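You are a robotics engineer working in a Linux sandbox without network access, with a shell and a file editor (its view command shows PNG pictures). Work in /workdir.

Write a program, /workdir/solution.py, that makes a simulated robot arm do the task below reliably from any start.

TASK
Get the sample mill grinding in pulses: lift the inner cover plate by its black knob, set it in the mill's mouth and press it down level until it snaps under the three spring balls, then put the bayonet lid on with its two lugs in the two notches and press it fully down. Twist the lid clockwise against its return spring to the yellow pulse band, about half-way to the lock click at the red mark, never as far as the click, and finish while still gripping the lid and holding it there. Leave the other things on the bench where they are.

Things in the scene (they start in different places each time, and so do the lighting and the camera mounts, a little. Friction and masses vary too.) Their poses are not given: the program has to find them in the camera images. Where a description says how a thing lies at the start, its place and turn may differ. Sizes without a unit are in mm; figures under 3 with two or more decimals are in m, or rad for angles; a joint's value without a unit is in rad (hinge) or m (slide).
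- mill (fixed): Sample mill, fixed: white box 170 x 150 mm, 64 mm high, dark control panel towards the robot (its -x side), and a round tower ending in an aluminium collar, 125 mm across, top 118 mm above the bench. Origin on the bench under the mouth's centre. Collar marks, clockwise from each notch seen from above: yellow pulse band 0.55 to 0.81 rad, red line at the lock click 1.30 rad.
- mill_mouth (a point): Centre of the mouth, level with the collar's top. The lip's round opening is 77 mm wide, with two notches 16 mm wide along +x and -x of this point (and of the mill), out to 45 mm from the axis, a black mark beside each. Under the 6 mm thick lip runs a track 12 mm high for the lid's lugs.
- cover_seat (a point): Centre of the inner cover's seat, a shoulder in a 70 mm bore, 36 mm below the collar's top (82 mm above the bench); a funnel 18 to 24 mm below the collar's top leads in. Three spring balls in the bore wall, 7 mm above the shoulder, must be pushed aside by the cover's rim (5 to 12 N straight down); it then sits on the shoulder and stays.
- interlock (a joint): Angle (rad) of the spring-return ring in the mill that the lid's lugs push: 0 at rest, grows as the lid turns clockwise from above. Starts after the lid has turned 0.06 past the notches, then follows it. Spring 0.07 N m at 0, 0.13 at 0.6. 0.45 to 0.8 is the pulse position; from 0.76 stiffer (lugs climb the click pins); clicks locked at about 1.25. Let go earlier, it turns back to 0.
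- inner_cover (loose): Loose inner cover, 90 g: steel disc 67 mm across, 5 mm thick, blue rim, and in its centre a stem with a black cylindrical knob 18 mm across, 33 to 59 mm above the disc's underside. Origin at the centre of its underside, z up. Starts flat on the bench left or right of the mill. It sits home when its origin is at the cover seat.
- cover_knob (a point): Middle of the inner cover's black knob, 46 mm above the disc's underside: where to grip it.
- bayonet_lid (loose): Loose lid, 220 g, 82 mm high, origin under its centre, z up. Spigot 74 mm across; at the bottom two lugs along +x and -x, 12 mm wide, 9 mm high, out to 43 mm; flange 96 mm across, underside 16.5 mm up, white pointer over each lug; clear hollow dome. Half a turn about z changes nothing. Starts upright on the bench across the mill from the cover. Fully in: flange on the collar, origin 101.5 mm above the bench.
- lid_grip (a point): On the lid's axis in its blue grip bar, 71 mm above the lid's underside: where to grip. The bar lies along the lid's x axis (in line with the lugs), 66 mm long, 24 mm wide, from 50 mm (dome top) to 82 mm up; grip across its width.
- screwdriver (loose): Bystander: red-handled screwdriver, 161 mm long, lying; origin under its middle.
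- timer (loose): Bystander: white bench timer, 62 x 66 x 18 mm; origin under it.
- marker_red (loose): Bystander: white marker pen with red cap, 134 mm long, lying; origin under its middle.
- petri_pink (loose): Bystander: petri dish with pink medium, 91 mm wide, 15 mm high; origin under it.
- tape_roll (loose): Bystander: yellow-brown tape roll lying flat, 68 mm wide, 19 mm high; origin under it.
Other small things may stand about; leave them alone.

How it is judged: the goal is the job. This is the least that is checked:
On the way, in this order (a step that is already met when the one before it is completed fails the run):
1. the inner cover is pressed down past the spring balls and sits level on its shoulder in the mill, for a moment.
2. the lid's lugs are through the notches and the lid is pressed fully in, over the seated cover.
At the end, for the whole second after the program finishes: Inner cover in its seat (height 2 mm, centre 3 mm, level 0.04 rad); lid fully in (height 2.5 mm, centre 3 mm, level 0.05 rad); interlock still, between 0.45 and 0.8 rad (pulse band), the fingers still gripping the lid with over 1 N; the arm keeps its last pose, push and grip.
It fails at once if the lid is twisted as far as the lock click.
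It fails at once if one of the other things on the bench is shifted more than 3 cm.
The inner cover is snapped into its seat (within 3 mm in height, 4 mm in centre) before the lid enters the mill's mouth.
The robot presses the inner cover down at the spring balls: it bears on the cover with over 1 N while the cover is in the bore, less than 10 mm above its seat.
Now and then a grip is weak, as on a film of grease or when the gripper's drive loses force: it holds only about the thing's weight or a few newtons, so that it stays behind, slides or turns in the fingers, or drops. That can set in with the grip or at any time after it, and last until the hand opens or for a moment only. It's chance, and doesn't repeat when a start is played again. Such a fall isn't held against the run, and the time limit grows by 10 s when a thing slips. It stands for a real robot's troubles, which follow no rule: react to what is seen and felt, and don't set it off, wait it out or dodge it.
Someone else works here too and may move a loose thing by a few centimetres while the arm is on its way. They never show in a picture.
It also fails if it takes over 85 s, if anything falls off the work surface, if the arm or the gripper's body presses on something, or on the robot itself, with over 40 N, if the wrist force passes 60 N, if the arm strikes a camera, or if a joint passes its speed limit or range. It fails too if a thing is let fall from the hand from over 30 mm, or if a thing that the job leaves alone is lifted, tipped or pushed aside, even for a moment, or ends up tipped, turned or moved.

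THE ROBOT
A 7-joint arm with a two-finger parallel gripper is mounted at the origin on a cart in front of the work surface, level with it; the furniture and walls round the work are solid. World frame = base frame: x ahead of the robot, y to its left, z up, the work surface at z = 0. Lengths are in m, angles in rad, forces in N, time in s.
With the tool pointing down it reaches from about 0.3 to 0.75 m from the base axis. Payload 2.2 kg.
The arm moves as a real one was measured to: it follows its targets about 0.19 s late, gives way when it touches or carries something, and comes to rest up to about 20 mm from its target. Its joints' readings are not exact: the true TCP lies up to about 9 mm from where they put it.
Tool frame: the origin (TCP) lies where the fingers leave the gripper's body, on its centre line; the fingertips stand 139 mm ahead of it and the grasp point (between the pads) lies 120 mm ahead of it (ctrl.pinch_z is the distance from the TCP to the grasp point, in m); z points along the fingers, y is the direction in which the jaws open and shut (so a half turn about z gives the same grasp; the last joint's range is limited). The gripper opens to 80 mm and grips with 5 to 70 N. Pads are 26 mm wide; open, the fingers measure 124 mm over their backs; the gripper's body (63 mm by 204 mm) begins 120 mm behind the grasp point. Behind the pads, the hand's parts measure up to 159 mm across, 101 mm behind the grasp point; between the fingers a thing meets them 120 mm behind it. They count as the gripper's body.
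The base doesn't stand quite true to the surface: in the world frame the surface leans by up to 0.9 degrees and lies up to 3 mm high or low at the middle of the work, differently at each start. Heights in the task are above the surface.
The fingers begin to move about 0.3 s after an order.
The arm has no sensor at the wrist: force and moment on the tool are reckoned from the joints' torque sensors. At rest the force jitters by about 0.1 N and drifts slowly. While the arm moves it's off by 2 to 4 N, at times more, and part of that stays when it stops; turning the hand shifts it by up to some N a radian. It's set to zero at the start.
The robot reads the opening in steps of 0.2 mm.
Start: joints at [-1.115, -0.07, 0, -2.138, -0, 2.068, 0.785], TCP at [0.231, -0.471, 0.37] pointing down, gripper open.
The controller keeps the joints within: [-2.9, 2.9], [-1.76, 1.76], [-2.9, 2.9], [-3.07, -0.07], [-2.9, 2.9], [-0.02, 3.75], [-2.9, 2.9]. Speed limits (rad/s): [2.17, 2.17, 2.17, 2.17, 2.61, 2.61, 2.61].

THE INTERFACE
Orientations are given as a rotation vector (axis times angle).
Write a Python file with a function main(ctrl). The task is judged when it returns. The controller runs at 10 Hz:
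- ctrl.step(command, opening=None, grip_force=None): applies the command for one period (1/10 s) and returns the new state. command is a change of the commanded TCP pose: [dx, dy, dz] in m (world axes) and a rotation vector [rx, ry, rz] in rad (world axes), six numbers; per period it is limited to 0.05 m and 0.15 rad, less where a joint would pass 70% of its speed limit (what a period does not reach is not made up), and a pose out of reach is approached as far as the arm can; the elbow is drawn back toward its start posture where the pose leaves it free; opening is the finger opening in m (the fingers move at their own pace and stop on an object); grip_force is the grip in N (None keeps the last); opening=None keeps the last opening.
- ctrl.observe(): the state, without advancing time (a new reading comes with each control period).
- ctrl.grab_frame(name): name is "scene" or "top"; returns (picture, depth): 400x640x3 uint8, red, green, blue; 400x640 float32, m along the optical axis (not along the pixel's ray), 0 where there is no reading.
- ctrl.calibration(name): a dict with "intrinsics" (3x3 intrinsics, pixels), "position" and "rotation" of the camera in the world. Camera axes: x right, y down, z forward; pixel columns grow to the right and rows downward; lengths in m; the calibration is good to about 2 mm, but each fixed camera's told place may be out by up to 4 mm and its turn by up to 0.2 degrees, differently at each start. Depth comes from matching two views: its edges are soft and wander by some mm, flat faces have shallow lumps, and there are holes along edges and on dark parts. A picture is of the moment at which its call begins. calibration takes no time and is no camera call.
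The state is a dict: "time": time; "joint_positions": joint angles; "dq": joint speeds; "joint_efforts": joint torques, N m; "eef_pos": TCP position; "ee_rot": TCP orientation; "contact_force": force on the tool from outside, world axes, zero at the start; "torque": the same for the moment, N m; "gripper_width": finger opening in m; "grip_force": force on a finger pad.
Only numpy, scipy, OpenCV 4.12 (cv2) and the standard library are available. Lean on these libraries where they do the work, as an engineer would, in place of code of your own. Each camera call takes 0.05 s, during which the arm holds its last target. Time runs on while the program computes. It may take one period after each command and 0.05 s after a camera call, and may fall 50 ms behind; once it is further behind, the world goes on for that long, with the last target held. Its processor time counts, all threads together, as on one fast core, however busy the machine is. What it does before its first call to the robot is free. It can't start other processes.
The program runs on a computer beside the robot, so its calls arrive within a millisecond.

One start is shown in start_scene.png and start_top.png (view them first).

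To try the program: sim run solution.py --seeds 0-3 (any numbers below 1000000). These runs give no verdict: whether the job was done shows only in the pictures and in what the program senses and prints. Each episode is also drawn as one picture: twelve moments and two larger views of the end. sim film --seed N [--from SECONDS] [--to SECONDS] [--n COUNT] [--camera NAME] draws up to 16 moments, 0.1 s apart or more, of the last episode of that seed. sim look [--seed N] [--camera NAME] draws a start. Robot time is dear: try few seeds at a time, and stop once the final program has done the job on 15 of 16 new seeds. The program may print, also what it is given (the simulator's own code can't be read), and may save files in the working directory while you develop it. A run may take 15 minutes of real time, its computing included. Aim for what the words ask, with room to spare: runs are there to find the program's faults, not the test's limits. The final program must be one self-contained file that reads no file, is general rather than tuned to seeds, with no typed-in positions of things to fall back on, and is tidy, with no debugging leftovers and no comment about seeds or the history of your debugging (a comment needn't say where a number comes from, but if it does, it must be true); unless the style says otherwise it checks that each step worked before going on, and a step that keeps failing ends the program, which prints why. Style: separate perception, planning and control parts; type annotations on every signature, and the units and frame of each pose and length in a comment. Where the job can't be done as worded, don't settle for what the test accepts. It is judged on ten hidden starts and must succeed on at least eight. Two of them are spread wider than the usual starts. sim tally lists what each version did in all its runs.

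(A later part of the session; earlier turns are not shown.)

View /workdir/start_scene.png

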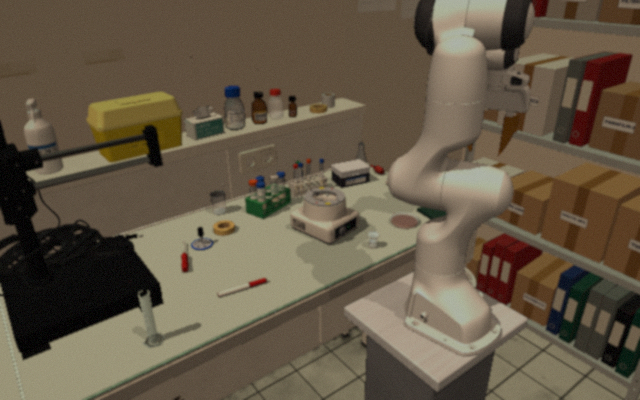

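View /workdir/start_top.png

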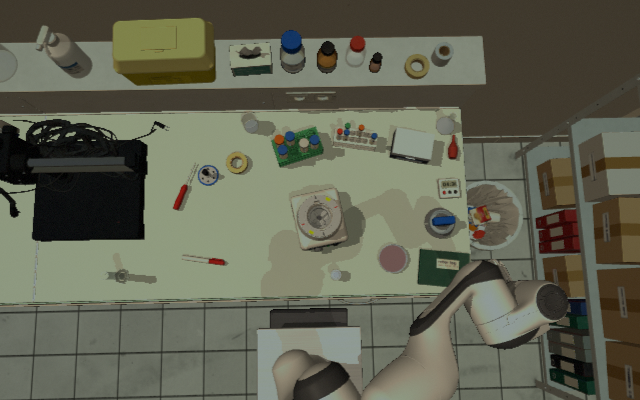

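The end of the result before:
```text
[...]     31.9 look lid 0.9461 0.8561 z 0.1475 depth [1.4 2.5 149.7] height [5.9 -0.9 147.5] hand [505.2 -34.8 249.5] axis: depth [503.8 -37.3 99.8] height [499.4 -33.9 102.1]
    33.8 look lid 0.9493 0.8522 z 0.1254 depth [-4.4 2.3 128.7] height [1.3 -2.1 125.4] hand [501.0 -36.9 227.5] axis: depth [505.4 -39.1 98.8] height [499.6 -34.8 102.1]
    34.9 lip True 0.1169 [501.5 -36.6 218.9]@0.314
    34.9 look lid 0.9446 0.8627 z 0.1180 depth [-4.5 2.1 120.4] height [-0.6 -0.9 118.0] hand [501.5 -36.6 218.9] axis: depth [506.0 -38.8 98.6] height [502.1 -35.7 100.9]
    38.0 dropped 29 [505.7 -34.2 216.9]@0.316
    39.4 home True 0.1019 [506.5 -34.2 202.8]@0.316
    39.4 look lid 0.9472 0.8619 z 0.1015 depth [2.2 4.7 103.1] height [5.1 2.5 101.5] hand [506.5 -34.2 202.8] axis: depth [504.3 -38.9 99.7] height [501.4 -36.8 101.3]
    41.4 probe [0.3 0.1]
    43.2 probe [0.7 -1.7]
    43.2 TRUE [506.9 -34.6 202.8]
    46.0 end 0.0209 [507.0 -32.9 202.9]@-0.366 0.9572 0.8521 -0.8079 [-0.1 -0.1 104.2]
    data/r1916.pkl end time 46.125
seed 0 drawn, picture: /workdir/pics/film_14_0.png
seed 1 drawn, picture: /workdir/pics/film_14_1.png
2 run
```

```bash
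cd /workdir; cat > tr.py <<'E'
import sys,pickle,numpy as np
np.set_printoptions(suppress=True,precision=1,linewidth=200,floatmode='fixed')
cal,L,FR,EV=pickle.load(open(f'data/r{sys.argv[1]}.pkl','rb'))
for a,b in zip(sys.argv[2::2],sys.argv[3::2]):
  for s,gp,gy,p,y,tr,A in L:
    if float(a)<=s['time']<=float(b): print('%.1f'%s['time'],p*1e3,'e',(p-gp)*1e3,'tilt',A[:2,2]*1e3,'yaw %.3f'%y,'F',s['contact_force'],'T',s['torque']*100,'w %.1f g %.1f'%(s['gripper_width']*1e3,s['grip_force']),'trim',tr[:3]*1e3)
  print()
E
python3 tr.py 1916 3.5 8.5 13.6 17.3 33.8 39.5 43.2 46; python3 tr.py 0352 3.5 6.6
```

View /workdir/pics/film_14_1.png

```text
3.5 [ 579.4 -356.6  102.4] e [ 1.6 -1.4 -0.6] tilt [ 0.3 -5.8] yaw 0.313 F [ 2.7  9.1 -0.4] T [21.3  0.6 75.8] w 50.1 g 0.0 trim [ 1.0 -0.9  0.6]
3.6 [ 578.8 -359.1  105.1] e [ 1.0 -3.9  2.1] tilt [ 2.2 -9.7] yaw 0.312 F [ 3.0  8.8 -0.8] T [17.2  4.3 75.7] w 50.1 g 0.0 trim [ 0.7 -0.8  0.8]
3.8 [ 578.4 -359.3  106.0] e [ 0.5 -4.1  3.0] tilt [ 1.9 -9.2] yaw 0.313 F [ 2.4  9.3 -1.7] T [20.3 12.5 78.2] w 50.1 g 0.0 trim [ 0.5 -0.2  0.4]
3.9 [ 578.4 -357.8  105.3] e [ 0.6 -2.6  2.3] tilt [ 1.0 -7.1] yaw 0.314 F [ 2.6  8.8 -0.4] T [17.8  0.5 74.8] w 50.1 g 0.0 trim [ 0.4  0.4 -0.2]
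4.0 [ 578.2 -355.7  104.1] e [ 0.4 -0.5  1.1] tilt [-0.5 -3.8] yaw 0.314 F [ 1.5  8.6 -0.6] T [19.9  3.3 70.8] w 50.1 g 0.0 trim [ 0.3  0.7 -0.7]
4.1 [ 577.7 -354.4  102.9] e [-0.1  0.8 -0.1] tilt [-2.2 -1.4] yaw 0.314 F [ 1.9  8.9 -1.3] T [21.2  6.8 72.7] w 50.1 g 0.0 trim [ 0.2  0.7 -0.9]
4.2 [ 577.3 -354.4  102.4] e [-0.5  0.8  1.5] tilt [-3.1 -0.7] yaw 0.314 F [ 2.1  8.9 -1.1] T [20.0  6.1 73.3] w 50.1 g 0.0 trim [ 0.2  0.5 -0.9]
4.3 [ 576.7 -355.0  101.8] e [-1.2  0.2  1.4] tilt [-4.0 -0.3] yaw 0.314 F [ 1.6  9.1 -0.6] T [19.1  5.7 75.8] w 50.1 g 0.0 trim [ 0.2  0.3 -0.9]
4.4 [ 575.7 -355.4   99.3] e [-2.1 -0.2 -0.6] tilt [-6.2  1.6] yaw 0.314 F [ 1.1  8.3 -0.8] T [16.2 10.3 70.5] w 50.1 g 0.0 trim [ 0.4  0.3 -0.9]
4.5 [ 575.1 -355.1   94.2] e [-2.8  0.1 -3.0] tilt [-8.6  4.3] yaw 0.314 F [ 1.5  7.8 -1.2] T [13.7 12.2 65.3] w 50.1 g 0.0 trim [ 0.7  0.4 -0.9]
4.6 [ 574.8 -354.3   87.8] e [-3.1  1.0 -4.4] tilt [-9.8  6.2] yaw 0.314 F [ 1.2  7.4 -0.2] T [14.4  2.0 62.2] w 50.1 g 0.0 trim [ 1.0  0.4 -0.9]
4.7 [ 575.4 -353.7   81.9] e [-2.5  1.5 -3.9] tilt [-8.4  5.6] yaw 0.315 F [ 1.1  8.2 -0.7] T [18.2  4.0 67.2] w 50.1 g 0.0 trim [ 1.0  0.4 -0.9]
4.8 [ 576.5 -353.8   77.6] e [-1.4  1.4 -2.3] tilt [-5.5  3.2] yaw 0.315 F [1.8 8.6 0.5] T [17.6 -8.6 69.5] w 50.1 g 0.0 trim [ 1.0  0.4 -0.9]
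4.9 [ 577.3 -354.3   74.7] e [-0.6  0.9 -0.9] tilt [-3.0  0.8] yaw 0.315 F [1.6 7.7 0.9] T [15.6 -9.1 63.6] w 50.1 g 0.0 trim [ 1.0  0.4 -0.9]
5.0 [ 577.4 -354.8   72.2] e [-0.5  0.4 -0.5] tilt [-2.3  0.2] yaw 0.315 F [2.0 7.5 1.0] T [14.9 -9.8 62.6] w 50.1 g 0.0 trim [ 1.1  0.3 -0.9]
5.1 [ 576.9 -355.0   69.1] e [-0.9  0.2 -1.1] tilt [-3.4  1.2] yaw 0.314 F [2.2 8.0 1.7] T [ 16.0 -15.4  66.6] w 50.1 g 0.0 trim [ 1.1  0.2 -0.9]
5.2 [ 576.4 -355.0   65.1] e [-1.4  0.2 -2.0] tilt [-4.6  2.7] yaw 0.314 F [2.4 8.5 1.7] T [ 17.9 -16.9  71.6] w 50.1 g 0.0 trim [ 1.2  0.2 -0.9]
5.3 [ 576.5 -355.0   61.6] e [-1.3  0.2 -1.6] tilt [-3.8  2.6] yaw 0.314 F [2.0 8.9 1.5] T [ 18.9 -15.3  74.7] w 50.1 g 0.0 trim [ 1.4  0.2 -0.9]
5.4 [ 577.2 -355.1   59.3] e [-0.6  0.1 -0.2] tilt [-1.5  1.0] yaw 0.314 F [1.9 8.1 1.9] T [ 15.9 -18.1  68.8] w 50.1 g 0.0 trim [ 1.6  0.2 -0.9]
5.5 [ 577.7 -354.9   56.9] e [-0.1  0.3 -0.4] tilt [ 0.0 -0.2] yaw 0.314 F [1.8 8.1 1.8] T [ 17.3 -16.0  68.1] w 50.1 g 0.0 trim [ 1.7  0.2 -0.9]
5.6 [ 578.0 -354.8   54.6] e [ 0.1  0.5 -0.3] tilt [ 0.0 -0.6] yaw 0.314 F [1.2 8.1 1.3] T [ 17.6 -12.9  66.4] w 50.1 g 0.0 trim [ 1.7  0.1 -0.9]
5.7 [ 577.9 -354.9   53.8] e [0.1 0.3 1.2] tilt [-0.0 -0.8] yaw 0.315 F [1.1 8.1 1.6] T [ 16.0 -13.5  66.8] w 50.1 g 0.0 trim [ 1.7  0.0 -0.9]
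5.8 [ 577.7 -355.2   53.3] e [-0.1  0.1  1.5] tilt [-0.1 -0.5] yaw 0.315 F [1.3 7.7 1.9] T [ 15.0 -13.7  64.3] w 50.1 g 0.0 trim [ 1.7 -0.0 -0.9]
5.9 [ 577.1 -355.1   51.0] e [-0.6  0.0 -2.4] tilt [-1.6  1.0] yaw 0.314 F [0.9 8.4 1.4] T [ 14.9 -14.7  70.3] w 50.1 g 0.0 trim [ 1.7 -0.0 -0.9]
6.0 [ 576.4 -355.0   49.3] e [-1.3  0.1 -4.0] tilt [-3.8  1.9] yaw 0.314 F [-0.0  8.0  0.8] T [17.9 -2.2 65.6] w 50.1 g 0.0 trim [ 1.7 -0.0 -0.9]
6.1 [ 576.7 -355.1   50.1] e [-1.0  0.0 -6.7] tilt [-3.1  1.0] yaw 0.314 F [0.4 8.2 0.8] T [18.5 -5.7 66.6] w 50.1 g 0.0 trim [ 1.9 -0.0 -0.1]
6.2 [ 578.1 -355.7   52.7] e [  0.4  -0.5 -11.6] tilt [ 0.4 -1.5] yaw 0.314 F [-0.4  8.5  0.0] T [19.0  2.7 68.8] w 50.1 g 0.0 trim [ 1.9 -0.0 -0.1]
6.3 [ 580.7 -356.9   58.4] e [  2.9  -1.7 -13.5] tilt [ 5.8 -4.7] yaw 0.314 F [-0.3  8.8 -0.6] T [18.8  4.6 73.8] w 50.1 g 0.0 trim [ 1.9 -0.0 -0.1]
6.4 [ 581.8 -357.5   66.0] e [ 3.9 -2.3 -9.3] tilt [ 6.8 -5.2] yaw 0.314 F [ 0.4  8.6 -0.2] T [16.9  4.5 71.3] w 50.1 g 0.0 trim [ 1.9 -0.0 -0.1]
6.5 [ 581.5 -357.5   73.7] e [ 3.6 -2.3 -1.7] tilt [ 6.9 -5.1] yaw 0.314 F [ 2.0  7.6 -0.0] T [16.2  2.4 63.3] w 50.1 g 0.0 trim [1.3 0.3 0.7]
6.6 [ 580.9 -357.3   79.2] e [ 3.0 -2.1  3.9] tilt [ 6.4 -4.9] yaw 0.314 F [2.8 8.2 0.5] T [16.1 -1.8 66.3] w 50.1 g 0.0 trim [0.7 0.6 1.0]
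6.7 [ 580.0 -356.9   81.2] e [ 2.1 -1.6  5.9] tilt [ 5.7 -4.4] yaw 0.314 F [2.7 8.2 0.8] T [13.1 -6.3 70.1] w 50.1 g 0.0 trim [0.3 0.9 0.2]
6.8 [ 578.5 -355.7   79.5] e [ 0.6 -0.5  4.2] tilt [ 2.4 -1.9] yaw 0.315 F [2.7 8.8 0.6] T [17.9 -6.7 73.4] w 50.1 g 0.0 trim [-0.0  1.2 -0.6]
6.9 [ 576.4 -354.2   76.6] e [-1.5  1.0  1.3] tilt [-2.1  1.2] yaw 0.315 F [ 3.2  8.8 -0.1] T [20.6 -3.9 71.5] w 50.1 g 0.0 trim [-0.1  1.2 -1.4]
7.0 [ 575.8 -353.8   74.6] e [-2.1  1.4 -0.7] tilt [-3.3  2.0] yaw 0.315 F [3.7 8.5 0.7] T [ 18.2 -13.9  70.4] w 50.1 g 0.0 trim [ 0.1  1.0 -1.6]
7.1 [ 576.0 -354.0   73.9] e [-1.9  1.2 -1.4] tilt [-2.8  1.6] yaw 0.314 F [3.3 8.1 0.4] T [ 16.6 -11.1  66.7] w 50.1 g 0.0 trim [ 0.1  1.0 -1.6]
7.2 [ 576.8 -354.6   74.1] e [-1.1  0.6 -1.2] tilt [ 0.0 -0.2] yaw 0.314 F [3.0 7.9 0.4] T [16.1 -8.6 65.9] w 50.1 g 0.0 trim [ 0.1  1.0 -1.6]
7.3 [ 577.4 -354.9   74.4] e [-0.5  0.3 -1.0] tilt [ 2.1 -1.4] yaw 0.314 F [2.5 8.0 0.6] T [15.8 -6.8 66.3] w 50.1 g 0.0 trim [ 0.1  1.0 -1.6]
7.4 [ 577.4 -355.0   74.4] e [-0.5  0.2 -0.9] tilt [ 2.0 -1.7] yaw 0.315 F [2.2 7.9 0.4] T [17.1 -6.7 66.2] w 43.7 g 0.0 trim [ 0.1  1.0 -1.6]
7.5 [ 577.5 -355.2   74.7] e [-0.3 -0.0 -0.6] tilt [ 2.1 -2.2] yaw 0.314 F [2.1 7.7 0.5] T [  3.5 -10.2  67.8] w 34.3 g 0.2 trim [ 0.1  1.0 -1.6]
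7.6 [ 577.7 -355.7   75.3] e [-0.2 -0.4 -0.1] tilt [ 2.0 -2.5] yaw 0.314 F [2.5 8.0 0.1] T [ 8.5 -7.7 68.0] w 24.4 g 0.1 trim [ 0.1  1.0 -1.6]
7.7 [ 577.5 -355.6   75.5] e [-0.4 -0.4  0.2] tilt [ 1.2 -1.7] yaw 0.314 F [2.7 8.0 0.1] T [ 15.4 -11.3  65.8] w 14.6 g 25.0 trim [ 0.1  1.0 -1.6]
7.8 [ 577.3 -355.4   75.5] e [-0.6 -0.2  0.1] tilt [ 0.5 -0.8] yaw 0.314 F [2.7 7.9 0.5] T [ 10.0 -14.5  65.7] w 13.4 g 50.0 trim [ 0.1  1.0 -1.6]
7.9 [ 577.2 -355.4   75.5] e [-0.6 -0.2  0.1] tilt [ 0.3 -0.4] yaw 0.314 F [2.7 7.7 0.5] T [  9.4 -12.7  65.4] w 13.4 g 50.0 trim [ 0.1  1.0 -1.6]
8.0 [ 577.2 -355.4   75.4] e [-0.6 -0.2  0.1] tilt [ 0.3 -0.4] yaw 0.314 F [2.6 7.8 0.7] T [ 11.4 -11.4  64.3] w 13.4 g 50.0 trim [ 0.1  1.0 -1.6]
8.1 [ 577.2 -355.4   75.4] e [-0.6 -0.3 -0.4] tilt [ 0.2 -0.5] yaw 0.314 F [2.8 7.8 0.9] T [11.2 -9.3 65.4] w 13.4 g 50.0 trim [ 0.3  1.1 -1.7]
8.2 [ 577.4 -355.3   75.5] e [-0.3 -0.7 -2.3] tilt [ 0.3 -0.5] yaw 0.314 F [ 2.6  7.8 -0.2] T [14.8 -8.6 65.7] w 13.4 g 50.0 trim [ 0.4  1.1 -1.7]
8.3 [ 577.8 -355.0   76.0] e [ 0.4 -2.0 -7.9] tilt [ 0.3 -0.3] yaw 0.314 F [ 2.6  7.6 -0.1] T [ 13.5 -10.3  62.7] w 13.4 g 50.0 trim [ 0.4  1.1 -1.7]
8.4 [ 578.4 -354.4   77.4] e [  1.7  -4.4 -17.6] tilt [ 1.1 -0.7] yaw 0.314 F [ 1.9  7.3 -1.2] T [10.5 -5.0 62.9] w 13.4 g 50.0 trim [ 0.4  1.1 -1.7]

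13.8 [498.2 -31.1 207.1] e [-0.6  1.1  2.1] tilt [-1.1  0.9] yaw 0.316 F [ 2.0  8.2 -0.2] T [17.9 -8.7 66.1] w 13.4 g 50.0 trim [ 1.5  0.9 -1.6]
13.9 [498.7 -31.5 206.8] e [-0.1  0.7  1.7] tilt [0.2 0.5] yaw 0.316 F [ 1.8  8.3 -0.3] T [17.8 -7.1 66.9] w 13.4 g 50.0 trim [ 1.6  0.7 -1.6]
14.0 [498.6 -32.2 205.0] e [-0.2  0.1  0.2] tilt [-0.5  0.6] yaw 0.315 F [ 2.1  8.1 -0.0] T [16.5 -9.7 68.8] w 13.4 g 50.0 trim [ 1.6  0.6 -1.6]
14.1 [497.6 -32.6 201.8] e [-1.2 -0.4 -1.3] tilt [-4.7  1.2] yaw 0.314 F [1.9 8.4 0.1] T [ 17.3 -10.2  69.3] w 13.4 g 50.0 trim [ 1.7  0.6 -1.6]
14.2 [496.8 -32.6 198.0] e [-2.0 -0.3 -1.7] tilt [-8.3  1.7] yaw 0.314 F [ 2.7  8.6 -0.1] T [ 18.3 -11.4  70.9] w 13.4 g 50.0 trim [ 1.8  0.7 -1.6]
14.3 [497.2 -32.3 194.7] e [-1.6 -0.1 -1.3] tilt [-7.9  1.6] yaw 0.314 F [ 1.7  8.2 -0.3] T [17.1 -7.8 68.0] w 13.4 g 50.0 trim [ 2.0  0.8 -1.6]
14.4 [498.4 -32.0 192.2] e [-0.4  0.2 -0.5] tilt [-3.9  0.8] yaw 0.315 F [ 1.5  8.1 -0.9] T [17.0 -4.2 67.6] w 13.4 g 50.0 trim [ 2.1  0.8 -1.6]
14.5 [499.5 -31.9 190.2] e [ 0.8  0.4 -0.0] tilt [ 0.7 -0.1] yaw 0.315 F [ 1.2  8.2 -0.8] T [14.0 -8.6 68.1] w 13.4 g 50.0 trim [ 2.1  0.8 -1.6]
14.6 [500.3 -32.2 188.8] e [ 1.6 -0.0  0.6] tilt [ 4.3 -0.7] yaw 0.315 F [ 1.8  8.6 -0.7] T [16.2 -9.1 71.0] w 13.4 g 50.0 trim [ 2.0  0.7 -1.6]
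14.7 [499.7 -32.7 186.8] e [ 0.9 -0.5 -0.0] tilt [ 3.1 -0.4] yaw 0.314 F [ 2.6  8.2 -0.4] T [  7.6 -27.1  71.1] w 13.4 g 50.0 trim [ 1.8  0.7 -1.6]
14.8 [498.7 -33.2 184.6] e [-0.1 -1.0 -0.2] tilt [-1.0  0.2] yaw 0.313 F [ 3.3  7.8 -0.2] T [ -4.0 -52.2  70.5] w 13.4 g 50.0 trim [ 1.7  0.8 -1.6]
14.9 [499.2 -33.6 182.5] e [ 0.4 -1.3 -0.1] tilt [-0.8  0.5] yaw 0.312 F [ 1.9  8.6 -0.3] T [  7.8 -27.6  75.8] w 13.4 g 50.0 trim [ 1.7  0.8 -1.6]
15.0 [499.2 -33.1 180.6] e [ 0.3 -0.5  0.1] tilt [-0.7  0.7] yaw 0.313 F [ 1.6  7.8 -0.9] T [17.3 -3.5 65.8] w 13.4 g 50.0 trim [ 1.7  0.8 -1.6]
15.1 [499.6 -32.5 180.2] e [0.7 0.1 1.5] tilt [1.5 0.6] yaw 0.314 F [ 1.3  7.5 -0.0] T [17.0 -8.0 61.7] w 13.4 g 50.0 trim [ 1.7  0.8 -1.6]
15.2 [499.6 -32.3 179.3] e [0.7 0.3 1.1] tilt [2.8 0.5] yaw 0.315 F [ 1.5  7.6 -0.5] T [16.8 -3.8 63.0] w 13.4 g 50.0 trim [ 1.7  0.8 -1.6]
15.3 [498.7 -32.3 177.2] e [-0.1  0.3 -0.0] tilt [0.7 0.3] yaw 0.315 F [ 1.6  7.6 -1.0] T [16.1  1.6 62.6] w 13.4 g 50.0 trim [ 1.7  0.8 -1.6]
15.4 [499.0 -33.0 175.3] e [ 0.1 -0.4  0.1] tilt [ 0.4 -0.9] yaw 0.315 F [2.7 6.6 1.0] T [-16.2 -33.5  61.5] w 13.4 g 50.0 trim [ 1.7  0.8 -1.6]
15.5 [499.7 -33.9 173.3] e [ 0.8 -1.3 -0.1] tilt [ 1.2 -1.2] yaw 0.314 F [ 2.8  6.4 -0.4] T [-23.1 -34.5  62.1] w 13.4 g 50.0 trim [ 1.7  0.8 -1.6]
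15.6 [499.5 -34.5 170.1] e [ 0.3 -1.4 -1.2] tilt [-0.2 -0.8] yaw 0.313 F [ 1.9  6.8 -1.5] T [  6.6 -15.3  58.3] w 13.4 g 50.0 trim [ 1.7  0.8 -1.6]
15.7 [500.6 -34.8 167.6] e [ 1.4 -1.3 -0.5] tilt [ 2.3 -0.7] yaw 0.313 F [2.5 6.9 0.2] T [  2.4 -44.8  60.2] w 13.4 g 50.0 trim [ 1.7  0.8 -1.6]
15.8 [501.7 -35.0 165.9] e [ 1.8 -0.9  0.2] tilt [ 4.1 -0.6] yaw 0.313 F [ 2.2  7.6 -0.2] T [  4.8 -41.5  63.7] w 13.4 g 50.0 trim [ 1.7  0.8 -1.6]
15.9 [502.3 -35.5 164.3] e [ 1.6 -0.9  0.4] tilt [ 5.0 -0.5] yaw 0.313 F [2.1 8.2 2.2] T [ 23.3 -50.2  65.5] w 13.4 g 50.0 trim [ 1.7  0.8 -1.6]
16.0 [502.7 -35.5 164.0] e [ 1.2 -0.6  1.7] tilt [ 4.9 -0.4] yaw 0.314 F [1.2 7.7 2.7] T [ 16.3 -36.7  63.3] w 13.4 g 50.0 trim [ 1.7  0.8 -1.6]
16.1 [503.6 -35.4 163.6] e [ 1.8 -0.3  1.5] tilt [ 4.4 -0.2] yaw 0.314 F [1.6 7.1 3.6] T [  5.9 -37.4  60.5] w 13.4 g 50.0 trim [ 1.7  0.8 -1.6]
16.2 [503.9 -35.5 162.1] e [ 1.3 -0.2  0.5] tilt [1.7 0.2] yaw 0.314 F [2.2 6.8 3.4] T [ -5.6 -54.4  59.3] w 13.4 g 50.0 trim [ 1.7  0.8 -1.6]
16.3 [502.6 -35.8 158.0] e [-0.3 -0.5 -2.0] tilt [-6.2  1.0] yaw 0.313 F [ 2.6  6.7 -0.4] T [-35.1 -55.0  66.5] w 13.4 g 50.0 trim [ 1.7  0.8 -1.6]
16.4 [503.6 -35.7 155.5] e [ 0.7 -0.4 -0.6] tilt [-7.0  1.1] yaw 0.314 F [-0.2  5.7  7.6] T [-14.0  21.7  53.2] w 13.4 g 50.0 trim [ 1.7  0.8 -1.6]
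16.5 [504.1 -35.6 155.4] e [ 1.2 -0.3  1.9] tilt [-4.9  0.9] yaw 0.314 F [-1.3  6.9 10.3] T [16.2 60.6 58.2] w 13.4 g 50.0 trim [ 1.7  0.8 -1.6]
16.6 [504.6 -35.6 155.3] e [ 1.5 -0.2  1.9] tilt [-2.5  0.7] yaw 0.314 F [-2.4  7.1 13.1] T [21.4 89.2 60.3] w 13.4 g 50.0 trim [ 1.7  0.8 -1.6]
16.7 [504.6 -35.6 155.3] e [ 1.0 -0.2  1.9] tilt [-2.4  0.7] yaw 0.314 F [-2.5  7.2 14.5] T [23.2 87.9 59.9] w 13.4 g 50.0 trim [ 1.7  0.8 -1.6]
16.8 [504.6 -35.6 155.2] e [ 0.9 -0.2  1.9] tilt [-2.5  0.7] yaw 0.314 F [-2.4  7.1 15.8] T [24.5 85.4 59.6] w 13.4 g 50.0 trim [ 1.7  0.8 -1.6]
16.9 [504.5 -35.6 155.2] e [ 0.9 -0.2  1.9] tilt [-2.5  0.7] yaw 0.314 F [-2.6  7.3 17.7] T [27.3 92.4 59.4] w 13.4 g 50.1 trim [ 1.7  0.8 -1.6]
17.0 [504.5 -35.6 155.1] e [ 0.8 -0.1  1.9] tilt [-2.4  0.6] yaw 0.314 F [-2.9  7.2 19.7] T [28.0 99.1 59.9] w 13.4 g 50.1 trim [ 1.7  0.8 -1.6]
17.1 [504.6 -35.6 155.2] e [ 0.1 -0.0  0.1] tilt [-2.0  0.6] yaw 0.314 F [-3.0  7.5 18.5] T [ 30.6 104.9  60.0] w 13.4 g 50.1 trim [ 1.7  0.8 -1.6]
17.2 [505.0 -35.6 155.8] e [ 0.5 -0.0  0.7] tilt [0.5 0.4] yaw 0.314 F [-0.6  7.8  1.0] T [22.4 24.3 63.5] w 13.4 g 50.0 trim [ 1.7  0.8 -1.6]

33.8 [501.0 -36.9 227.5] e [-0.5 -0.1 -0.6] tilt [-1.0 -1.6] yaw 0.314 F [ 0.3  7.6 -2.6] T [14.4 -0.3 61.3] w 20.9 g 50.0 trim [ 0.4  2.9 -0.4]
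34.1 [501.2 -36.5 227.7] e [-0.2  0.3  2.2] tilt [-0.4 -1.3] yaw 0.315 F [ 0.4  7.1 -2.6] T [13.4  2.2 59.2] w 20.9 g 50.0 trim [ 0.5  2.9 -0.4]
34.2 [501.1 -36.6 227.6] e [-0.4  0.2  1.8] tilt [-0.7 -0.8] yaw 0.315 F [ 0.6  7.3 -2.4] T [15.2 -2.8 60.6] w 20.9 g 50.0 trim [ 0.5  2.8 -0.4]
34.3 [500.0 -36.7 226.1] e [-1.4  0.1  0.6] tilt [-3.4 -0.1] yaw 0.315 F [ 0.6  7.1 -1.8] T [13.5 -6.1 59.1] w 20.9 g 50.0 trim [ 0.5  2.7 -0.4]
34.4 [498.8 -36.9 223.5] e [-2.6 -0.1 -0.6] tilt [-7.2  0.1] yaw 0.315 F [ 0.5  6.8 -1.8] T [12.6 -4.9 57.6] w 20.9 g 50.0 trim [ 0.7  2.7 -0.4]
34.5 [498.4 -36.9 220.5] e [-3.0 -0.2 -1.0] tilt [-9.1 -0.2] yaw 0.314 F [ 0.4  6.8 -1.7] T [12.1 -7.1 56.3] w 20.9 g 50.0 trim [ 1.1  2.7 -0.4]
34.6 [499.7 -36.6 219.1] e [-1.8  0.1  0.5] tilt [-6.0 -0.4] yaw 0.315 F [-0.1  7.1  2.2] T [ 1.5 26.3 57.9] w 20.9 g 50.0 trim [ 1.5  2.8 -0.4]
34.7 [500.9 -36.6 219.2] e [-0.5  0.2  2.1] tilt [-1.6 -0.7] yaw 0.315 F [0.1 7.1 0.7] T [10.7 10.2 57.6] w 20.9 g 50.0 trim [ 1.7  2.7 -0.4]
34.8 [501.5 -36.5 219.0] e [0.1 0.2 1.8] tilt [ 1.0 -0.4] yaw 0.315 F [-0.1  7.2  1.3] T [12.0 31.1 56.7] w 20.9 g 50.0 trim [ 1.8  2.7 -0.4]
34.9 [501.5 -36.6 218.9] e [0.1 0.1 2.0] tilt [ 1.0 -0.2] yaw 0.314 F [0.5 7.2 2.3] T [16.5 18.2 58.0] w 20.9 g 50.0 trim [ 1.8  2.6 -0.4]
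35.1 [501.6 -36.6 218.8] e [ 0.1  0.2 -0.1] tilt [ 1.3 -0.2] yaw 0.314 F [0.7 7.3 3.4] T [18.4 13.0 57.0] w 20.9 g 50.0 trim [ 1.8  2.6 -0.4]
35.2 [501.6 -36.5 218.8] e [-0.6 -0.0 -0.1] tilt [ 1.2 -0.3] yaw 0.314 F [0.6 7.2 3.7] T [15.0 11.3 57.1] w 20.9 g 50.0 trim [ 1.8  2.5 -0.4]
35.3 [501.8 -36.5 218.7] e [-1.2 -0.3 -0.2] tilt [ 1.0 -0.4] yaw 0.315 F [0.4 7.1 4.0] T [15.4 18.7 56.9] w 20.9 g 50.0 trim [ 1.8  2.5 -0.4]
35.4 [502.1 -36.5 218.6] e [-1.7 -0.5 -0.3] tilt [-0.1 -0.6] yaw 0.315 F [0.0 6.8 4.0] T [12.4 28.7 55.3] w 20.9 g 50.0 trim [ 1.9  2.5 -0.4]
35.5 [502.4 -36.4 218.5] e [-0.8 -0.2 -0.4] tilt [-1.5 -0.7] yaw 0.315 F [-0.2  6.9  4.0] T [10.8 37.4 56.2] w 20.9 g 50.0 trim [ 2.1  2.5 -0.4]
35.6 [502.6 -36.4 218.4] e [ 0.3  0.0 -0.5] tilt [-2.5 -0.8] yaw 0.315 F [0.0 6.9 4.3] T [13.2 38.1 56.1] w 20.9 g 50.0 trim [ 2.3  2.6 -0.4]
35.7 [502.6 -36.4 218.4] e [ 1.0  0.3 -0.5] tilt [-2.5 -0.6] yaw 0.315 F [-0.5  6.9  4.0] T [10.4 45.4 57.4] w 20.9 g 50.0 trim [ 2.4  2.6 -0.4]
35.8 [502.5 -36.5 218.4] e [ 1.6  0.4 -0.5] tilt [-2.4  0.0] yaw 0.314 F [-0.2  7.3  4.3] T [14.1 36.1 59.3] w 20.9 g 50.0 trim [ 2.3  2.6 -0.4]
35.9 [502.2 -36.7 218.6] e [ 2.1  0.5 -0.3] tilt [-1.6  0.3] yaw 0.314 F [0.2 7.3 4.3] T [23.6 23.3 55.6] w 20.9 g 50.0 trim [ 2.0  2.6 -0.4]
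36.0 [501.8 -36.6 218.7] e [ 2.4  0.8 -0.2] tilt [0.4 0.2] yaw 0.315 F [0.5 7.2 4.4] T [17.3 11.0 56.9] w 20.9 g 50.0 trim [ 1.7  2.5 -0.4]
36.1 [501.3 -36.6 218.9] e [ 2.7  1.1 -0.1] tilt [2.5 0.1] yaw 0.315 F [1.0 7.1 3.9] T [16.8 -1.1 56.0] w 20.9 g 50.0 trim [ 1.4  2.4 -0.4]
36.2 [500.6 -36.7 219.1] e [2.8 1.2 0.2] tilt [3.0 0.1] yaw 0.315 F [1.2 7.6 3.2] T [ 20.6 -20.7  60.1] w 20.9 g 50.0 trim [ 1.1  2.2 -0.4]
36.3 [500.0 -37.0 219.2] e [2.9 1.2 0.3] tilt [3.0 0.1] yaw 0.315 F [1.2 7.7 3.5] T [ 29.1 -22.5  59.4] w 20.9 g 50.0 trim [ 0.7  2.0 -0.4]
36.4 [499.5 -37.2 219.3] e [2.4 1.0 0.4] tilt [3.0 0.1] yaw 0.315 F [1.6 7.9 3.6] T [ 32.1 -28.5  58.7] w 20.9 g 50.0 trim [ 0.4  1.9 -0.4]
36.5 [499.0 -37.4 219.4] e [1.2 0.5 0.4] tilt [3.0 0.1] yaw 0.315 F [1.5 7.7 3.0] T [ 29.0 -24.8  58.9] w 20.9 g 50.0 trim [-0.0  1.7 -0.4]
36.6 [498.6 -37.6 219.4] e [0.1 0.1 0.5] tilt [3.0 0.1] yaw 0.315 F [1.4 7.8 2.7] T [ 28.8 -18.8  58.7] w 20.9 g 50.0 trim [-0.3  1.5 -0.4]
36.7 [498.6 -37.6 219.4] e [-0.7 -0.1  0.5] tilt [3.0 0.0] yaw 0.315 F [1.9 7.8 3.2] T [ 28.6 -27.6  58.0] w 20.9 g 50.0 trim [-0.4  1.5 -0.4]
36.8 [498.7 -37.4 219.4] e [-1.4 -0.2  0.4] tilt [ 2.9 -0.1] yaw 0.315 F [1.6 7.5 3.1] T [ 21.6 -21.3  58.3] w 20.9 g 50.0 trim [-0.4  1.4 -0.4]
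36.9 [499.1 -37.4 219.2] e [-1.7 -0.4  0.3] tilt [ 2.6 -0.3] yaw 0.315 F [1.2 7.2 3.6] T [22.3 -4.2 54.7] w 20.9 g 50.0 trim [-0.2  1.4 -0.4]
37.0 [499.5 -37.3 219.1] e [-2.1 -0.6  0.2] tilt [ 1.2 -0.3] yaw 0.316 F [1.1 7.1 3.8] T [16.8  6.2 53.6] w 20.9 g 50.0 trim [ 0.1  1.5 -0.4]
37.1 [499.9 -37.2 219.0] e [-2.5 -0.7  0.1] tilt [-0.7 -0.4] yaw 0.316 F [0.6 7.1 3.7] T [14.7 15.5 54.3] w 20.9 g 50.0 trim [ 0.4  1.5 -0.4]
37.2 [500.4 -37.1 218.9] e [-2.7 -0.9 -0.0] tilt [-2.4 -0.4] yaw 0.315 F [0.3 7.0 3.6] T [12.7 37.0 53.0] w 20.9 g 50.0 trim [ 0.7  1.6 -0.4]
37.3 [501.1 -36.9 218.7] e [-2.8 -0.9 -0.3] tilt [-2.7 -0.6] yaw 0.315 F [-0.1  6.7  4.4] T [ 2.5 57.0 52.9] w 20.9 g 50.0 trim [ 1.0  1.7 -0.4]
37.4 [501.6 -36.8 218.7] e [-3.1 -1.1 -0.3] tilt [-2.6 -0.7] yaw 0.315 F [0.2 6.9 3.5] T [-1.4 50.4 56.9] w 20.9 g 50.0 trim [ 1.4  1.8 -0.4]
37.5 [502.1 -36.7 218.5] e [-3.3 -1.3 -0.4] tilt [-2.6 -0.8] yaw 0.315 F [0.1 6.8 3.7] T [ 0.5 52.4 55.5] w 20.9 g 50.0 trim [ 1.8  2.0 -0.4]
37.6 [502.9 -36.5 218.4] e [-3.3 -1.3 -0.6] tilt [-2.7 -0.9] yaw 0.315 F [0.5 6.5 3.2] T [-0.0 51.2 57.5] w 20.9 g 50.0 trim [ 2.2  2.2 -0.4]
37.7 [504.0 -36.2 218.0] e [-2.0 -1.7 -0.9] tilt [-3.0 -1.1] yaw 0.316 F [0.3 6.7 3.2] T [-2.8 58.7 59.0] w 20.9 g 50.0 trim [ 2.7  2.4 -0.4]
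37.8 [504.9 -35.6 217.5] e [-0.8 -1.9 -1.4] tilt [-3.7 -1.3] yaw 0.316 F [0.3 6.3 3.2] T [-21.0  53.1  63.0] w 20.9 g 50.0 trim [ 3.1  2.5 -0.4]
37.9 [505.6 -34.8 217.3] e [ 0.6 -0.9 -1.6] tilt [-4.0 -1.5] yaw 0.316 F [1.1 6.7 2.8] T [-24.9  36.3  66.2] w 20.9 g 50.0 trim [ 3.2  2.7 -0.4]
38.0 [505.7 -34.2 216.9] e [ 1.5 -0.0 -2.0] tilt [-3.0 -1.1] yaw 0.316 F [ 2.5  6.8 -2.3] T [-14.5 -35.8  67.7] w 20.9 g 50.0 trim [ 3.1  2.9 -0.4]
38.1 [505.2 -34.5 214.2] e [ 0.5 -0.3 -0.7] tilt [-0.8 -1.1] yaw 0.315 F [ 2.5  6.6 -2.7] T [-31.1 -21.5  69.2] w 20.9 g 50.0 trim [ 3.1  2.9 -0.4]
38.2 [505.0 -35.1 212.8] e [ 0.3 -0.9 -0.1] tilt [ 0.7 -1.0] yaw 0.314 F [ 2.2  7.3 -3.1] T [-1.3 -1.2 66.3] w 20.9 g 50.0 trim [ 3.1  2.9 -0.4]
38.3 [505.6 -35.0 213.0] e [ 0.9 -0.8  2.1] tilt [2.9 0.3] yaw 0.313 F [ 2.8  6.8 -2.9] T [-3.6 -4.9 62.0] w 20.9 g 50.0 trim [ 3.1  2.9 -0.4]
38.4 [506.0 -34.9 212.9] e [ 1.1 -0.6  1.9] tilt [3.8 0.6] yaw 0.312 F [ 3.0  6.4 -2.7] T [-4.1 -7.7 58.8] w 20.9 g 50.0 trim [ 3.1  2.9 -0.4]
38.5 [505.9 -34.8 211.8] e [ 0.8 -0.4  0.9] tilt [2.0 0.6] yaw 0.313 F [ 2.9  6.6 -2.2] T [-13.3 -16.2  63.6] w 20.9 g 50.0 trim [ 3.1  2.9 -0.4]
38.6 [505.4 -34.8 209.6] e [ 0.3 -0.4 -0.2] tilt [-2.2  0.8] yaw 0.314 F [ 3.5  6.3 -2.2] T [-31.1 -26.5  68.7] w 20.9 g 50.0 trim [ 3.1  2.9 -0.4]
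38.7 [505.3 -35.1 207.0] e [ 0.2 -0.6 -0.6] tilt [-5.2  0.9] yaw 0.314 F [ 3.1  7.1 -1.5] T [-16.1 -23.6  68.9] w 20.9 g 50.0 trim [ 3.1  2.9 -0.4]
38.8 [505.6 -35.0 204.0] e [ 0.5 -0.5 -1.0] tilt [-5.2  0.7] yaw 0.314 F [ 3.0  7.8 -1.8] T [  3.6 -17.1  67.8] w 20.9 g 50.0 trim [ 3.1  2.9 -0.4]
38.9 [506.5 -34.5 203.3] e [ 1.4 -0.0  1.2] tilt [-1.6  0.4] yaw 0.315 F [2.5 7.5 1.1] T [ 0.5 -1.2 62.7] w 20.9 g 50.0 trim [ 3.1  2.9 -0.4]
39.0 [506.9 -34.4 203.2] e [1.4 0.1 1.9] tilt [0.0 0.3] yaw 0.316 F [0.7 7.4 3.1] T [-0.7 49.4 65.7] w 20.9 g 50.0 trim [ 3.1  2.9 -0.4]
39.1 [506.8 -34.3 203.1] e [0.9 0.1 1.9] tilt [-0.2  0.3] yaw 0.316 F [1.1 7.5 4.0] T [-5.5 43.7 67.6] w 20.9 g 50.0 trim [ 3.1  2.9 -0.4]
39.2 [506.6 -34.2 202.9] e [0.7 0.2 1.8] tilt [-0.6  0.3] yaw 0.316 F [0.7 7.5 5.6] T [-6.7 49.1 66.6] w 20.9 g 50.0 trim [ 3.1  2.9 -0.4]
39.3 [506.6 -34.2 202.8] e [0.7 0.2 1.9] tilt [-0.7  0.3] yaw 0.316 F [0.8 7.6 6.7] T [-7.3 46.4 66.8] w 20.9 g 50.1 trim [ 3.1  2.9 -0.4]
39.4 [506.5 -34.2 202.8] e [0.6 0.2 1.9] tilt [-0.8  0.3] yaw 0.316 F [0.6 7.6 8.2] T [-4.8 53.1 67.3] w 20.9 g 50.1 trim [ 3.1  2.9 -0.4]

43.3 [507.2 -35.8 203.0] e [ 0.3 -1.2  0.2] tilt [-1.1  0.1] yaw 0.317 F [-0.6  9.6  5.5] T [69.7 70.2 65.6] w 20.9 g 50.0 trim [ 3.1  2.7 -0.4]
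43.4 [507.3 -35.5 203.1] e [ 0.5 -0.9  0.3] tilt [-0.5  0.0] yaw 0.317 F [0.3 7.2 2.2] T [-3.0 46.1 61.9] w 20.9 g 50.0 trim [ 3.2  2.4 -0.4]
43.5 [507.3 -35.5 203.1] e [ 0.4 -0.9  0.3] tilt [ 0.4 -0.0] yaw 0.315 F [0.7 7.6 2.1] T [ 4.4 42.7 65.6] w 20.9 g 50.0 trim [ 3.1  2.6 -0.4]
43.6 [507.2 -35.3 203.0] e [ 0.3 -0.7  0.2] tilt [ 1.0 -0.1] yaw 0.314 F [1.0 6.9 1.7] T [-14.0  36.8  62.7] w 20.9 g 50.0 trim [ 3.0  2.8 -0.4]
43.7 [507.1 -35.2 203.0] e [ 0.3 -0.6  0.2] tilt [ 1.1 -0.1] yaw 0.313 F [1.1 6.9 1.6] T [-16.3  31.5  61.5] w 20.9 g 50.0 trim [ 2.9  2.9 -0.4]
43.8 [507.1 -35.2 203.0] e [ 0.2 -0.6  0.2] tilt [ 1.1 -0.1] yaw 0.313 F [1.2 6.9 1.4] T [-16.8  31.3  62.4] w 20.9 g 50.0 trim [ 2.9  3.0 -0.4]
43.9 [507.1 -35.2 203.0] e [ 0.3 -0.6  0.2] tilt [ 1.1 -0.1] yaw 0.313 F [1.2 6.7 1.5] T [-17.3  30.3  62.6] w 20.9 g 50.0 trim [ 2.9  3.0 -0.4]
44.0 [507.1 -35.2 203.0] e [ 0.2 -0.6  0.2] tilt [ 1.0 -0.1] yaw 0.309 F [1.1 7.5 2.5] T [10.9 30.2 67.8] w 20.9 g 50.0 trim [ 2.9  3.0 -0.4]
44.1 [507.1 -34.7 202.9] e [ 0.2 -0.0  0.1] tilt [ 0.8 -0.1] yaw 0.286 F [0.4 7.2 3.6] T [ 1.5 58.0 71.1] w 20.9 g 50.0 trim [ 2.9  3.0 -0.4]
44.2 [507.1 -34.7 202.9] e [ 0.2 -0.1  0.1] tilt [ 0.7 -0.2] yaw 0.240 F [1.2 7.0 3.0] T [ 5.5 27.3 75.8] w 20.9 g 50.1 trim [ 2.9  3.0 -0.4]
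44.3 [507.1 -34.5 202.9] e [0.2 0.2 0.1] tilt [ 0.7 -0.2] yaw 0.173 F [2.6 6.9 0.8] T [-4.0  8.1 76.6] w 20.9 g 50.1 trim [ 2.9  3.0 -0.4]
44.4 [507.1 -34.2 202.9] e [0.2 0.4 0.1] tilt [ 0.6 -0.2] yaw 0.093 F [1.0 6.8 2.5] T [ 0.2 26.3 78.1] w 20.9 g 50.1 trim [ 2.9  3.0 -0.4]
44.5 [507.0 -34.0 202.9] e [0.1 0.7 0.1] tilt [ 0.3 -0.2] yaw 0.007 F [0.1 6.2 5.7] T [ 0.1 74.4 79.0] w 20.9 g 50.1 trim [ 2.9  3.0 -0.4]
44.6 [507.0 -33.7 202.9] e [0.1 0.9 0.1] tilt [ 0.1 -0.3] yaw -0.080 F [0.1 4.8 3.6] T [11.0 91.5 68.7] w 20.9 g 50.1 trim [ 2.9  3.0 -0.4]
44.7 [507.0 -33.5 202.9] e [0.1 1.1 0.1] tilt [ 0.1 -0.4] yaw -0.165 F [2.1 4.6 2.7] T [14.6 49.2 66.0] w 20.9 g 50.1 trim [ 2.9  3.0 -0.4]
44.8 [507.0 -33.3 202.9] e [0.1 1.3 0.1] tilt [ 0.1 -0.4] yaw -0.241 F [2.6 4.3 1.2] T [19.3  0.5 57.4] w 20.9 g 50.0 trim [ 2.9  3.0 -0.4]
44.9 [507.0 -33.1 202.9] e [0.1 1.5 0.1] tilt [ 0.1 -0.5] yaw -0.301 F [2.3 3.2 3.1] T [13.0  4.6 51.5] w 20.9 g 50.0 trim [ 2.9  3.0 -0.4]
45.0 [507.0 -33.0 202.9] e [0.1 1.6 0.1] tilt [ 0.1 -0.5] yaw -0.339 F [1.6 3.4 4.3] T [24.6 30.5 52.6] w 20.9 g 50.0 trim [ 2.9  3.0 -0.4]
45.1 [507.0 -32.9 202.9] e [0.2 1.7 0.1] tilt [ 0.1 -0.5] yaw -0.357 F [1.1 3.7 4.2] T [23.4 38.3 51.5] w 20.9 g 50.0 trim [ 2.9  3.0 -0.4]
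45.2 [507.0 -32.9 202.9] e [0.1 1.7 0.1] tilt [ 0.1 -0.5] yaw -0.366 F [0.9 3.3 4.6] T [22.1 36.2 48.7] w 20.9 g 50.0 trim [ 2.9  3.0 -0.4]
45.3 [507.0 -32.9 202.9] e [0.1 1.7 0.1] tilt [ 0.1 -0.5] yaw -0.369 F [1.0 3.4 4.6] T [23.6 35.1 48.4] w 20.9 g 50.0 trim [ 2.9  3.0 -0.4]
45.4 [507.0 -32.9 202.9] e [0.2 1.7 0.1] tilt [ 0.1 -0.5] yaw -0.368 F [1.1 3.4 4.5] T [23.8 34.6 47.9] w 20.9 g 50.0 trim [ 2.9  3.0 -0.4]
45.5 [507.0 -32.9 202.9] e [0.2 1.7 0.1] tilt [ 0.1 -0.5] yaw -0.367 F [1.2 3.6 4.4] T [23.1 35.2 44.6] w 20.9 g 50.0 trim [ 2.9  3.0 -0.4]
45.6 [507.0 -32.9 202.9] e [0.2 1.7 0.1] tilt [ 0.1 -0.5] yaw -0.366 F [1.1 3.3 4.4] T [21.6 37.0 43.4] w 20.9 g 50.0 trim [ 2.9  3.0 -0.4]
45.7 [507.0 -32.9 202.9] e [0.2 1.7 0.1] tilt [ 0.1 -0.5] yaw -0.366 F [1.1 3.3 4.5] T [21.5 37.2 43.3] w 20.9 g 50.0 trim [ 2.9  3.0 -0.4]
45.8 [507.0 -32.9 202.9] e [0.1 1.7 0.1] tilt [ 0.1 -0.5] yaw -0.366 F [1.1 3.5 4.4] T [21.8 37.0 43.2] w 20.9 g 50.0 trim [ 2.9  3.0 -0.4]
45.9 [507.0 -32.9 202.9] e [0.2 1.7 0.1] tilt [ 0.1 -0.5] yaw -0.366 F [1.1 3.4 4.4] T [21.0 37.3 42.8] w 20.9 g 50.0 trim [ 2.9  3.0 -0.4]
46.0 [507.0 -32.9 202.9] e [0.2 1.7 0.1] tilt [ 0.1 -0.5] yaw -0.366 F [1.0 3.5 4.5] T [21.4 37.9 43.2] w 20.9 g 50.0 trim [ 2.9  3.0 -0.4]

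3.6 [ 494.2 -221.0  105.8] e [-0.1 -4.6  2.8] tilt [ 1.6 -8.1] yaw -0.345 F [-7.0 -0.2 -0.9] T [-10.1 124.5  27.9] w 50.1 g 0.0 trim [ 0.2  0.1 -0.2]
3.8 [ 493.7 -220.3  105.1] e [-0.6 -3.9  2.1] tilt [ 0.1 -7.6] yaw -0.344 F [-7.0 -0.3 -1.4] T [ -9.9 126.8  28.1] w 50.1 g 0.0 trim [ 0.3  0.8 -0.8]
3.9 [ 493.2 -217.9  104.0] e [-1.1 -1.5  1.0] tilt [-1.6 -4.7] yaw -0.342 F [-7.2 -1.2 -0.5] T [-25.1 126.4  25.9] w 50.1 g 0.0 trim [ 0.4  1.4 -1.2]
4.0 [ 493.3 -215.4  103.2] e [-1.0  1.0  0.2] tilt [-2.7 -2.0] yaw -0.341 F [-7.6 -0.7 -0.8] T [-17.2 132.9  27.9] w 50.1 g 0.0 trim [ 0.6  1.6 -1.4]
4.0 [ 493.6 -214.4  103.0] e [-0.7  2.0  0.0] tilt [-2.6 -1.0] yaw -0.341 F [-7.4 -0.4 -0.5] T [-10.4 129.4  30.8] w 50.1 g 0.0 trim [ 0.7  1.4 -1.4]
4.2 [ 493.5 -215.1  103.1] e [-0.8  1.3  2.1] tilt [-2.4 -1.2] yaw -0.342 F [-7.3  0.0 -0.2] T [ -6.4 125.3  30.2] w 50.1 g 0.0 trim [ 0.8  0.9 -1.4]
4.2 [ 492.8 -216.4  102.5] e [-1.6 -0.0  1.4] tilt [-3.4 -1.0] yaw -0.343 F [-6.4 -0.3  0.1] T [ -8.2 111.7  25.9] w 50.1 g 0.0 trim [ 0.9  0.6 -1.4]
4.3 [ 491.6 -217.1   99.8] e [-2.7 -0.6 -0.7] tilt [-6.7  1.4] yaw -0.343 F [-7.1 -0.8 -1.1] T [-21.3 126.8  27.1] w 50.1 g 0.0 trim [ 1.1  0.6 -1.4]
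4.5 [ 490.8 -216.6   95.1] e [-3.5 -0.2 -2.7] tilt [-10.7   5.0] yaw -0.343 F [-6.9 -0.8 -1.2] T [-23.1 121.8  26.2] w 50.1 g 0.0 trim [ 1.5  0.8 -1.4]
4.5 [ 491.3 -215.7   89.6] e [-3.0  0.7 -3.5] tilt [-11.6   7.0] yaw -0.342 F [-6.7 -1.0  0.1] T [-20.8 116.0  26.5] w 50.1 g 0.0 trim [ 1.9  0.9 -1.4]
4.7 [ 492.4 -214.9   84.2] e [-1.9  1.5 -3.5] tilt [-8.4  6.1] yaw -0.340 F [-7.4 -1.1 -0.4] T [-26.2 128.8  28.9] w 50.1 g 0.0 trim [ 1.9  0.9 -1.4]
4.8 [ 493.2 -214.5   79.5] e [-1.1  1.9 -2.7] tilt [-5.1  4.2] yaw -0.340 F [-7.1 -1.0 -0.3] T [-21.6 124.2  28.9] w 50.1 g 0.0 trim [ 1.9  0.9 -1.4]
4.8 [ 493.4 -214.4   75.8] e [-0.9  2.0 -1.7] tilt [-3.4  2.6] yaw -0.340 F [-7.0 -1.1 -0.5] T [-21.4 123.9  27.6] w 50.1 g 0.0 trim [ 1.9  0.9 -1.4]
5.0 [ 493.4 -214.8   72.7] e [-0.9  1.6 -1.1] tilt [-3.0  2.0] yaw -0.340 F [-7.2 -0.5 -1.0] T [-16.7 127.4  28.7] w 50.1 g 0.0 trim [ 1.9  0.9 -1.4]
5.0 [ 493.0 -215.2   69.5] e [-1.3  1.2 -1.2] tilt [-4.4  2.8] yaw -0.341 F [-7.1 -0.8 -0.4] T [-19.4 122.7  27.7] w 50.1 g 0.0 trim [ 2.0  0.6 -1.4]
5.2 [ 492.5 -215.5   65.8] e [-1.8  0.9 -1.7] tilt [-5.8  4.3] yaw -0.343 F [-7.6 -1.3 -0.3] T [-26.5 131.7  28.3] w 50.1 g 0.0 trim [ 2.2  0.5 -1.4]
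5.2 [ 492.6 -215.8   61.7] e [-1.7  0.6 -2.1] tilt [-5.7  4.9] yaw -0.344 F [-7.7 -1.9  0.1] T [-31.5 131.2  27.6] w 50.1 g 0.0 trim [ 2.4  0.4 -1.4]
5.3 [ 493.2 -216.2   57.4] e [-1.1  0.2 -2.3] tilt [-4.1  3.8] yaw -0.343 F [-7.2 -0.9 -0.1] T [-21.2 126.8  29.2] w 50.1 g 0.0 trim [ 2.7  0.4 -1.4]
5.5 [ 493.7 -215.7   53.0] e [-0.6  0.7 -2.4] tilt [-2.5  2.2] yaw -0.342 F [-7.0 -1.5  0.1] T [-29.1 120.5  25.3] w 50.1 g 0.0 trim [ 2.7  0.4 -1.4]
5.5 [ 493.8 -215.0   48.8] e [-0.5  1.4 -2.2] tilt [-2.1  1.6] yaw -0.340 F [-6.6 -1.2 -0.1] T [-23.9 115.6  24.0] w 50.1 g 0.0 trim [ 2.7  0.4 -1.4]
5.7 [ 493.7 -214.5   44.9] e [-0.6  1.9 -1.8] tilt [-2.2  2.3] yaw -0.340 F [-7.1 -1.1 -0.4] T [-23.8 124.3  27.2] w 50.1 g 0.0 trim [ 2.7  0.4 -1.4]
5.8 [ 493.4 -214.6   41.3] e [-0.9  1.8 -1.7] tilt [-3.0  3.3] yaw -0.341 F [-6.2 -1.4 -0.1] T [-26.3 108.4  22.8] w 50.1 g 0.0 trim [ 2.7  0.4 -1.4]
5.8 [ 492.9 -215.2   37.5] e [-1.4  1.2 -1.8] tilt [-3.5  4.0] yaw -0.342 F [-6.4 -0.4 -0.6] T [-11.2 113.3  26.6] w 50.1 g 0.0 trim [ 2.8  0.1 -1.4]
6.0 [ 492.6 -216.1   33.6] e [-1.7  0.3 -1.9] tilt [-3.6  3.1] yaw -0.344 F [-6.0 -1.4 -0.7] T [-28.9 106.6  21.5] w 50.1 g 0.0 trim [ 3.0 -0.1 -1.4]
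6.0 [ 492.8 -216.3   29.5] e [-1.6  0.1 -2.1] tilt [-3.3  1.7] yaw -0.343 F [-7.4 -0.5  2.6] T [-16.6 138.0  25.4] w 50.1 g 2.0 trim [ 3.2 -0.1 -1.4]
6.2 [ 494.0 -216.7   29.5] e [-0.3 -0.3  2.0] tilt [-1.5 -0.5] yaw -0.342 F [-7.2 -0.2  2.8] T [ -8.1 150.3  25.6] w 50.1 g 1.8 trim [ 3.2 -0.1 -1.4]
6.2 [ 495.0 -216.8   29.4] e [ 0.7 -0.4  1.9] tilt [ 1.3 -1.7] yaw -0.342 F [-7.7  0.0  4.0] T [  0.6 160.5  25.6] w 50.1 g 2.7 trim [ 3.2 -0.0 -1.4]
6.3 [ 495.6 -217.0   29.5] e [ 0.5 -0.2  0.1] tilt [ 3.1 -2.4] yaw -0.342 F [-7.1  0.2  2.8] T [ -1.1 144.9  25.2] w 50.1 g 2.1 trim [ 3.2 -0.0 -1.4]
6.5 [ 496.1 -217.2   29.9] e [ 1.0 -0.4  0.5] tilt [ 3.9 -2.8] yaw -0.342 F [-6.7  0.1 -0.3] T [ -4.3 127.7  24.0] w 50.1 g 0.5 trim [ 3.2 -0.0 -1.4]
6.5 [ 497.2 -217.7   30.5] e [ 2.2 -1.0 -2.4] tilt [ 5.7 -3.5] yaw -0.342 F [-6.3 -0.4 -1.3] T [-12.1 115.0  25.2] w 50.1 g 0.0 trim [ 3.1 -0.0 -1.5]
```

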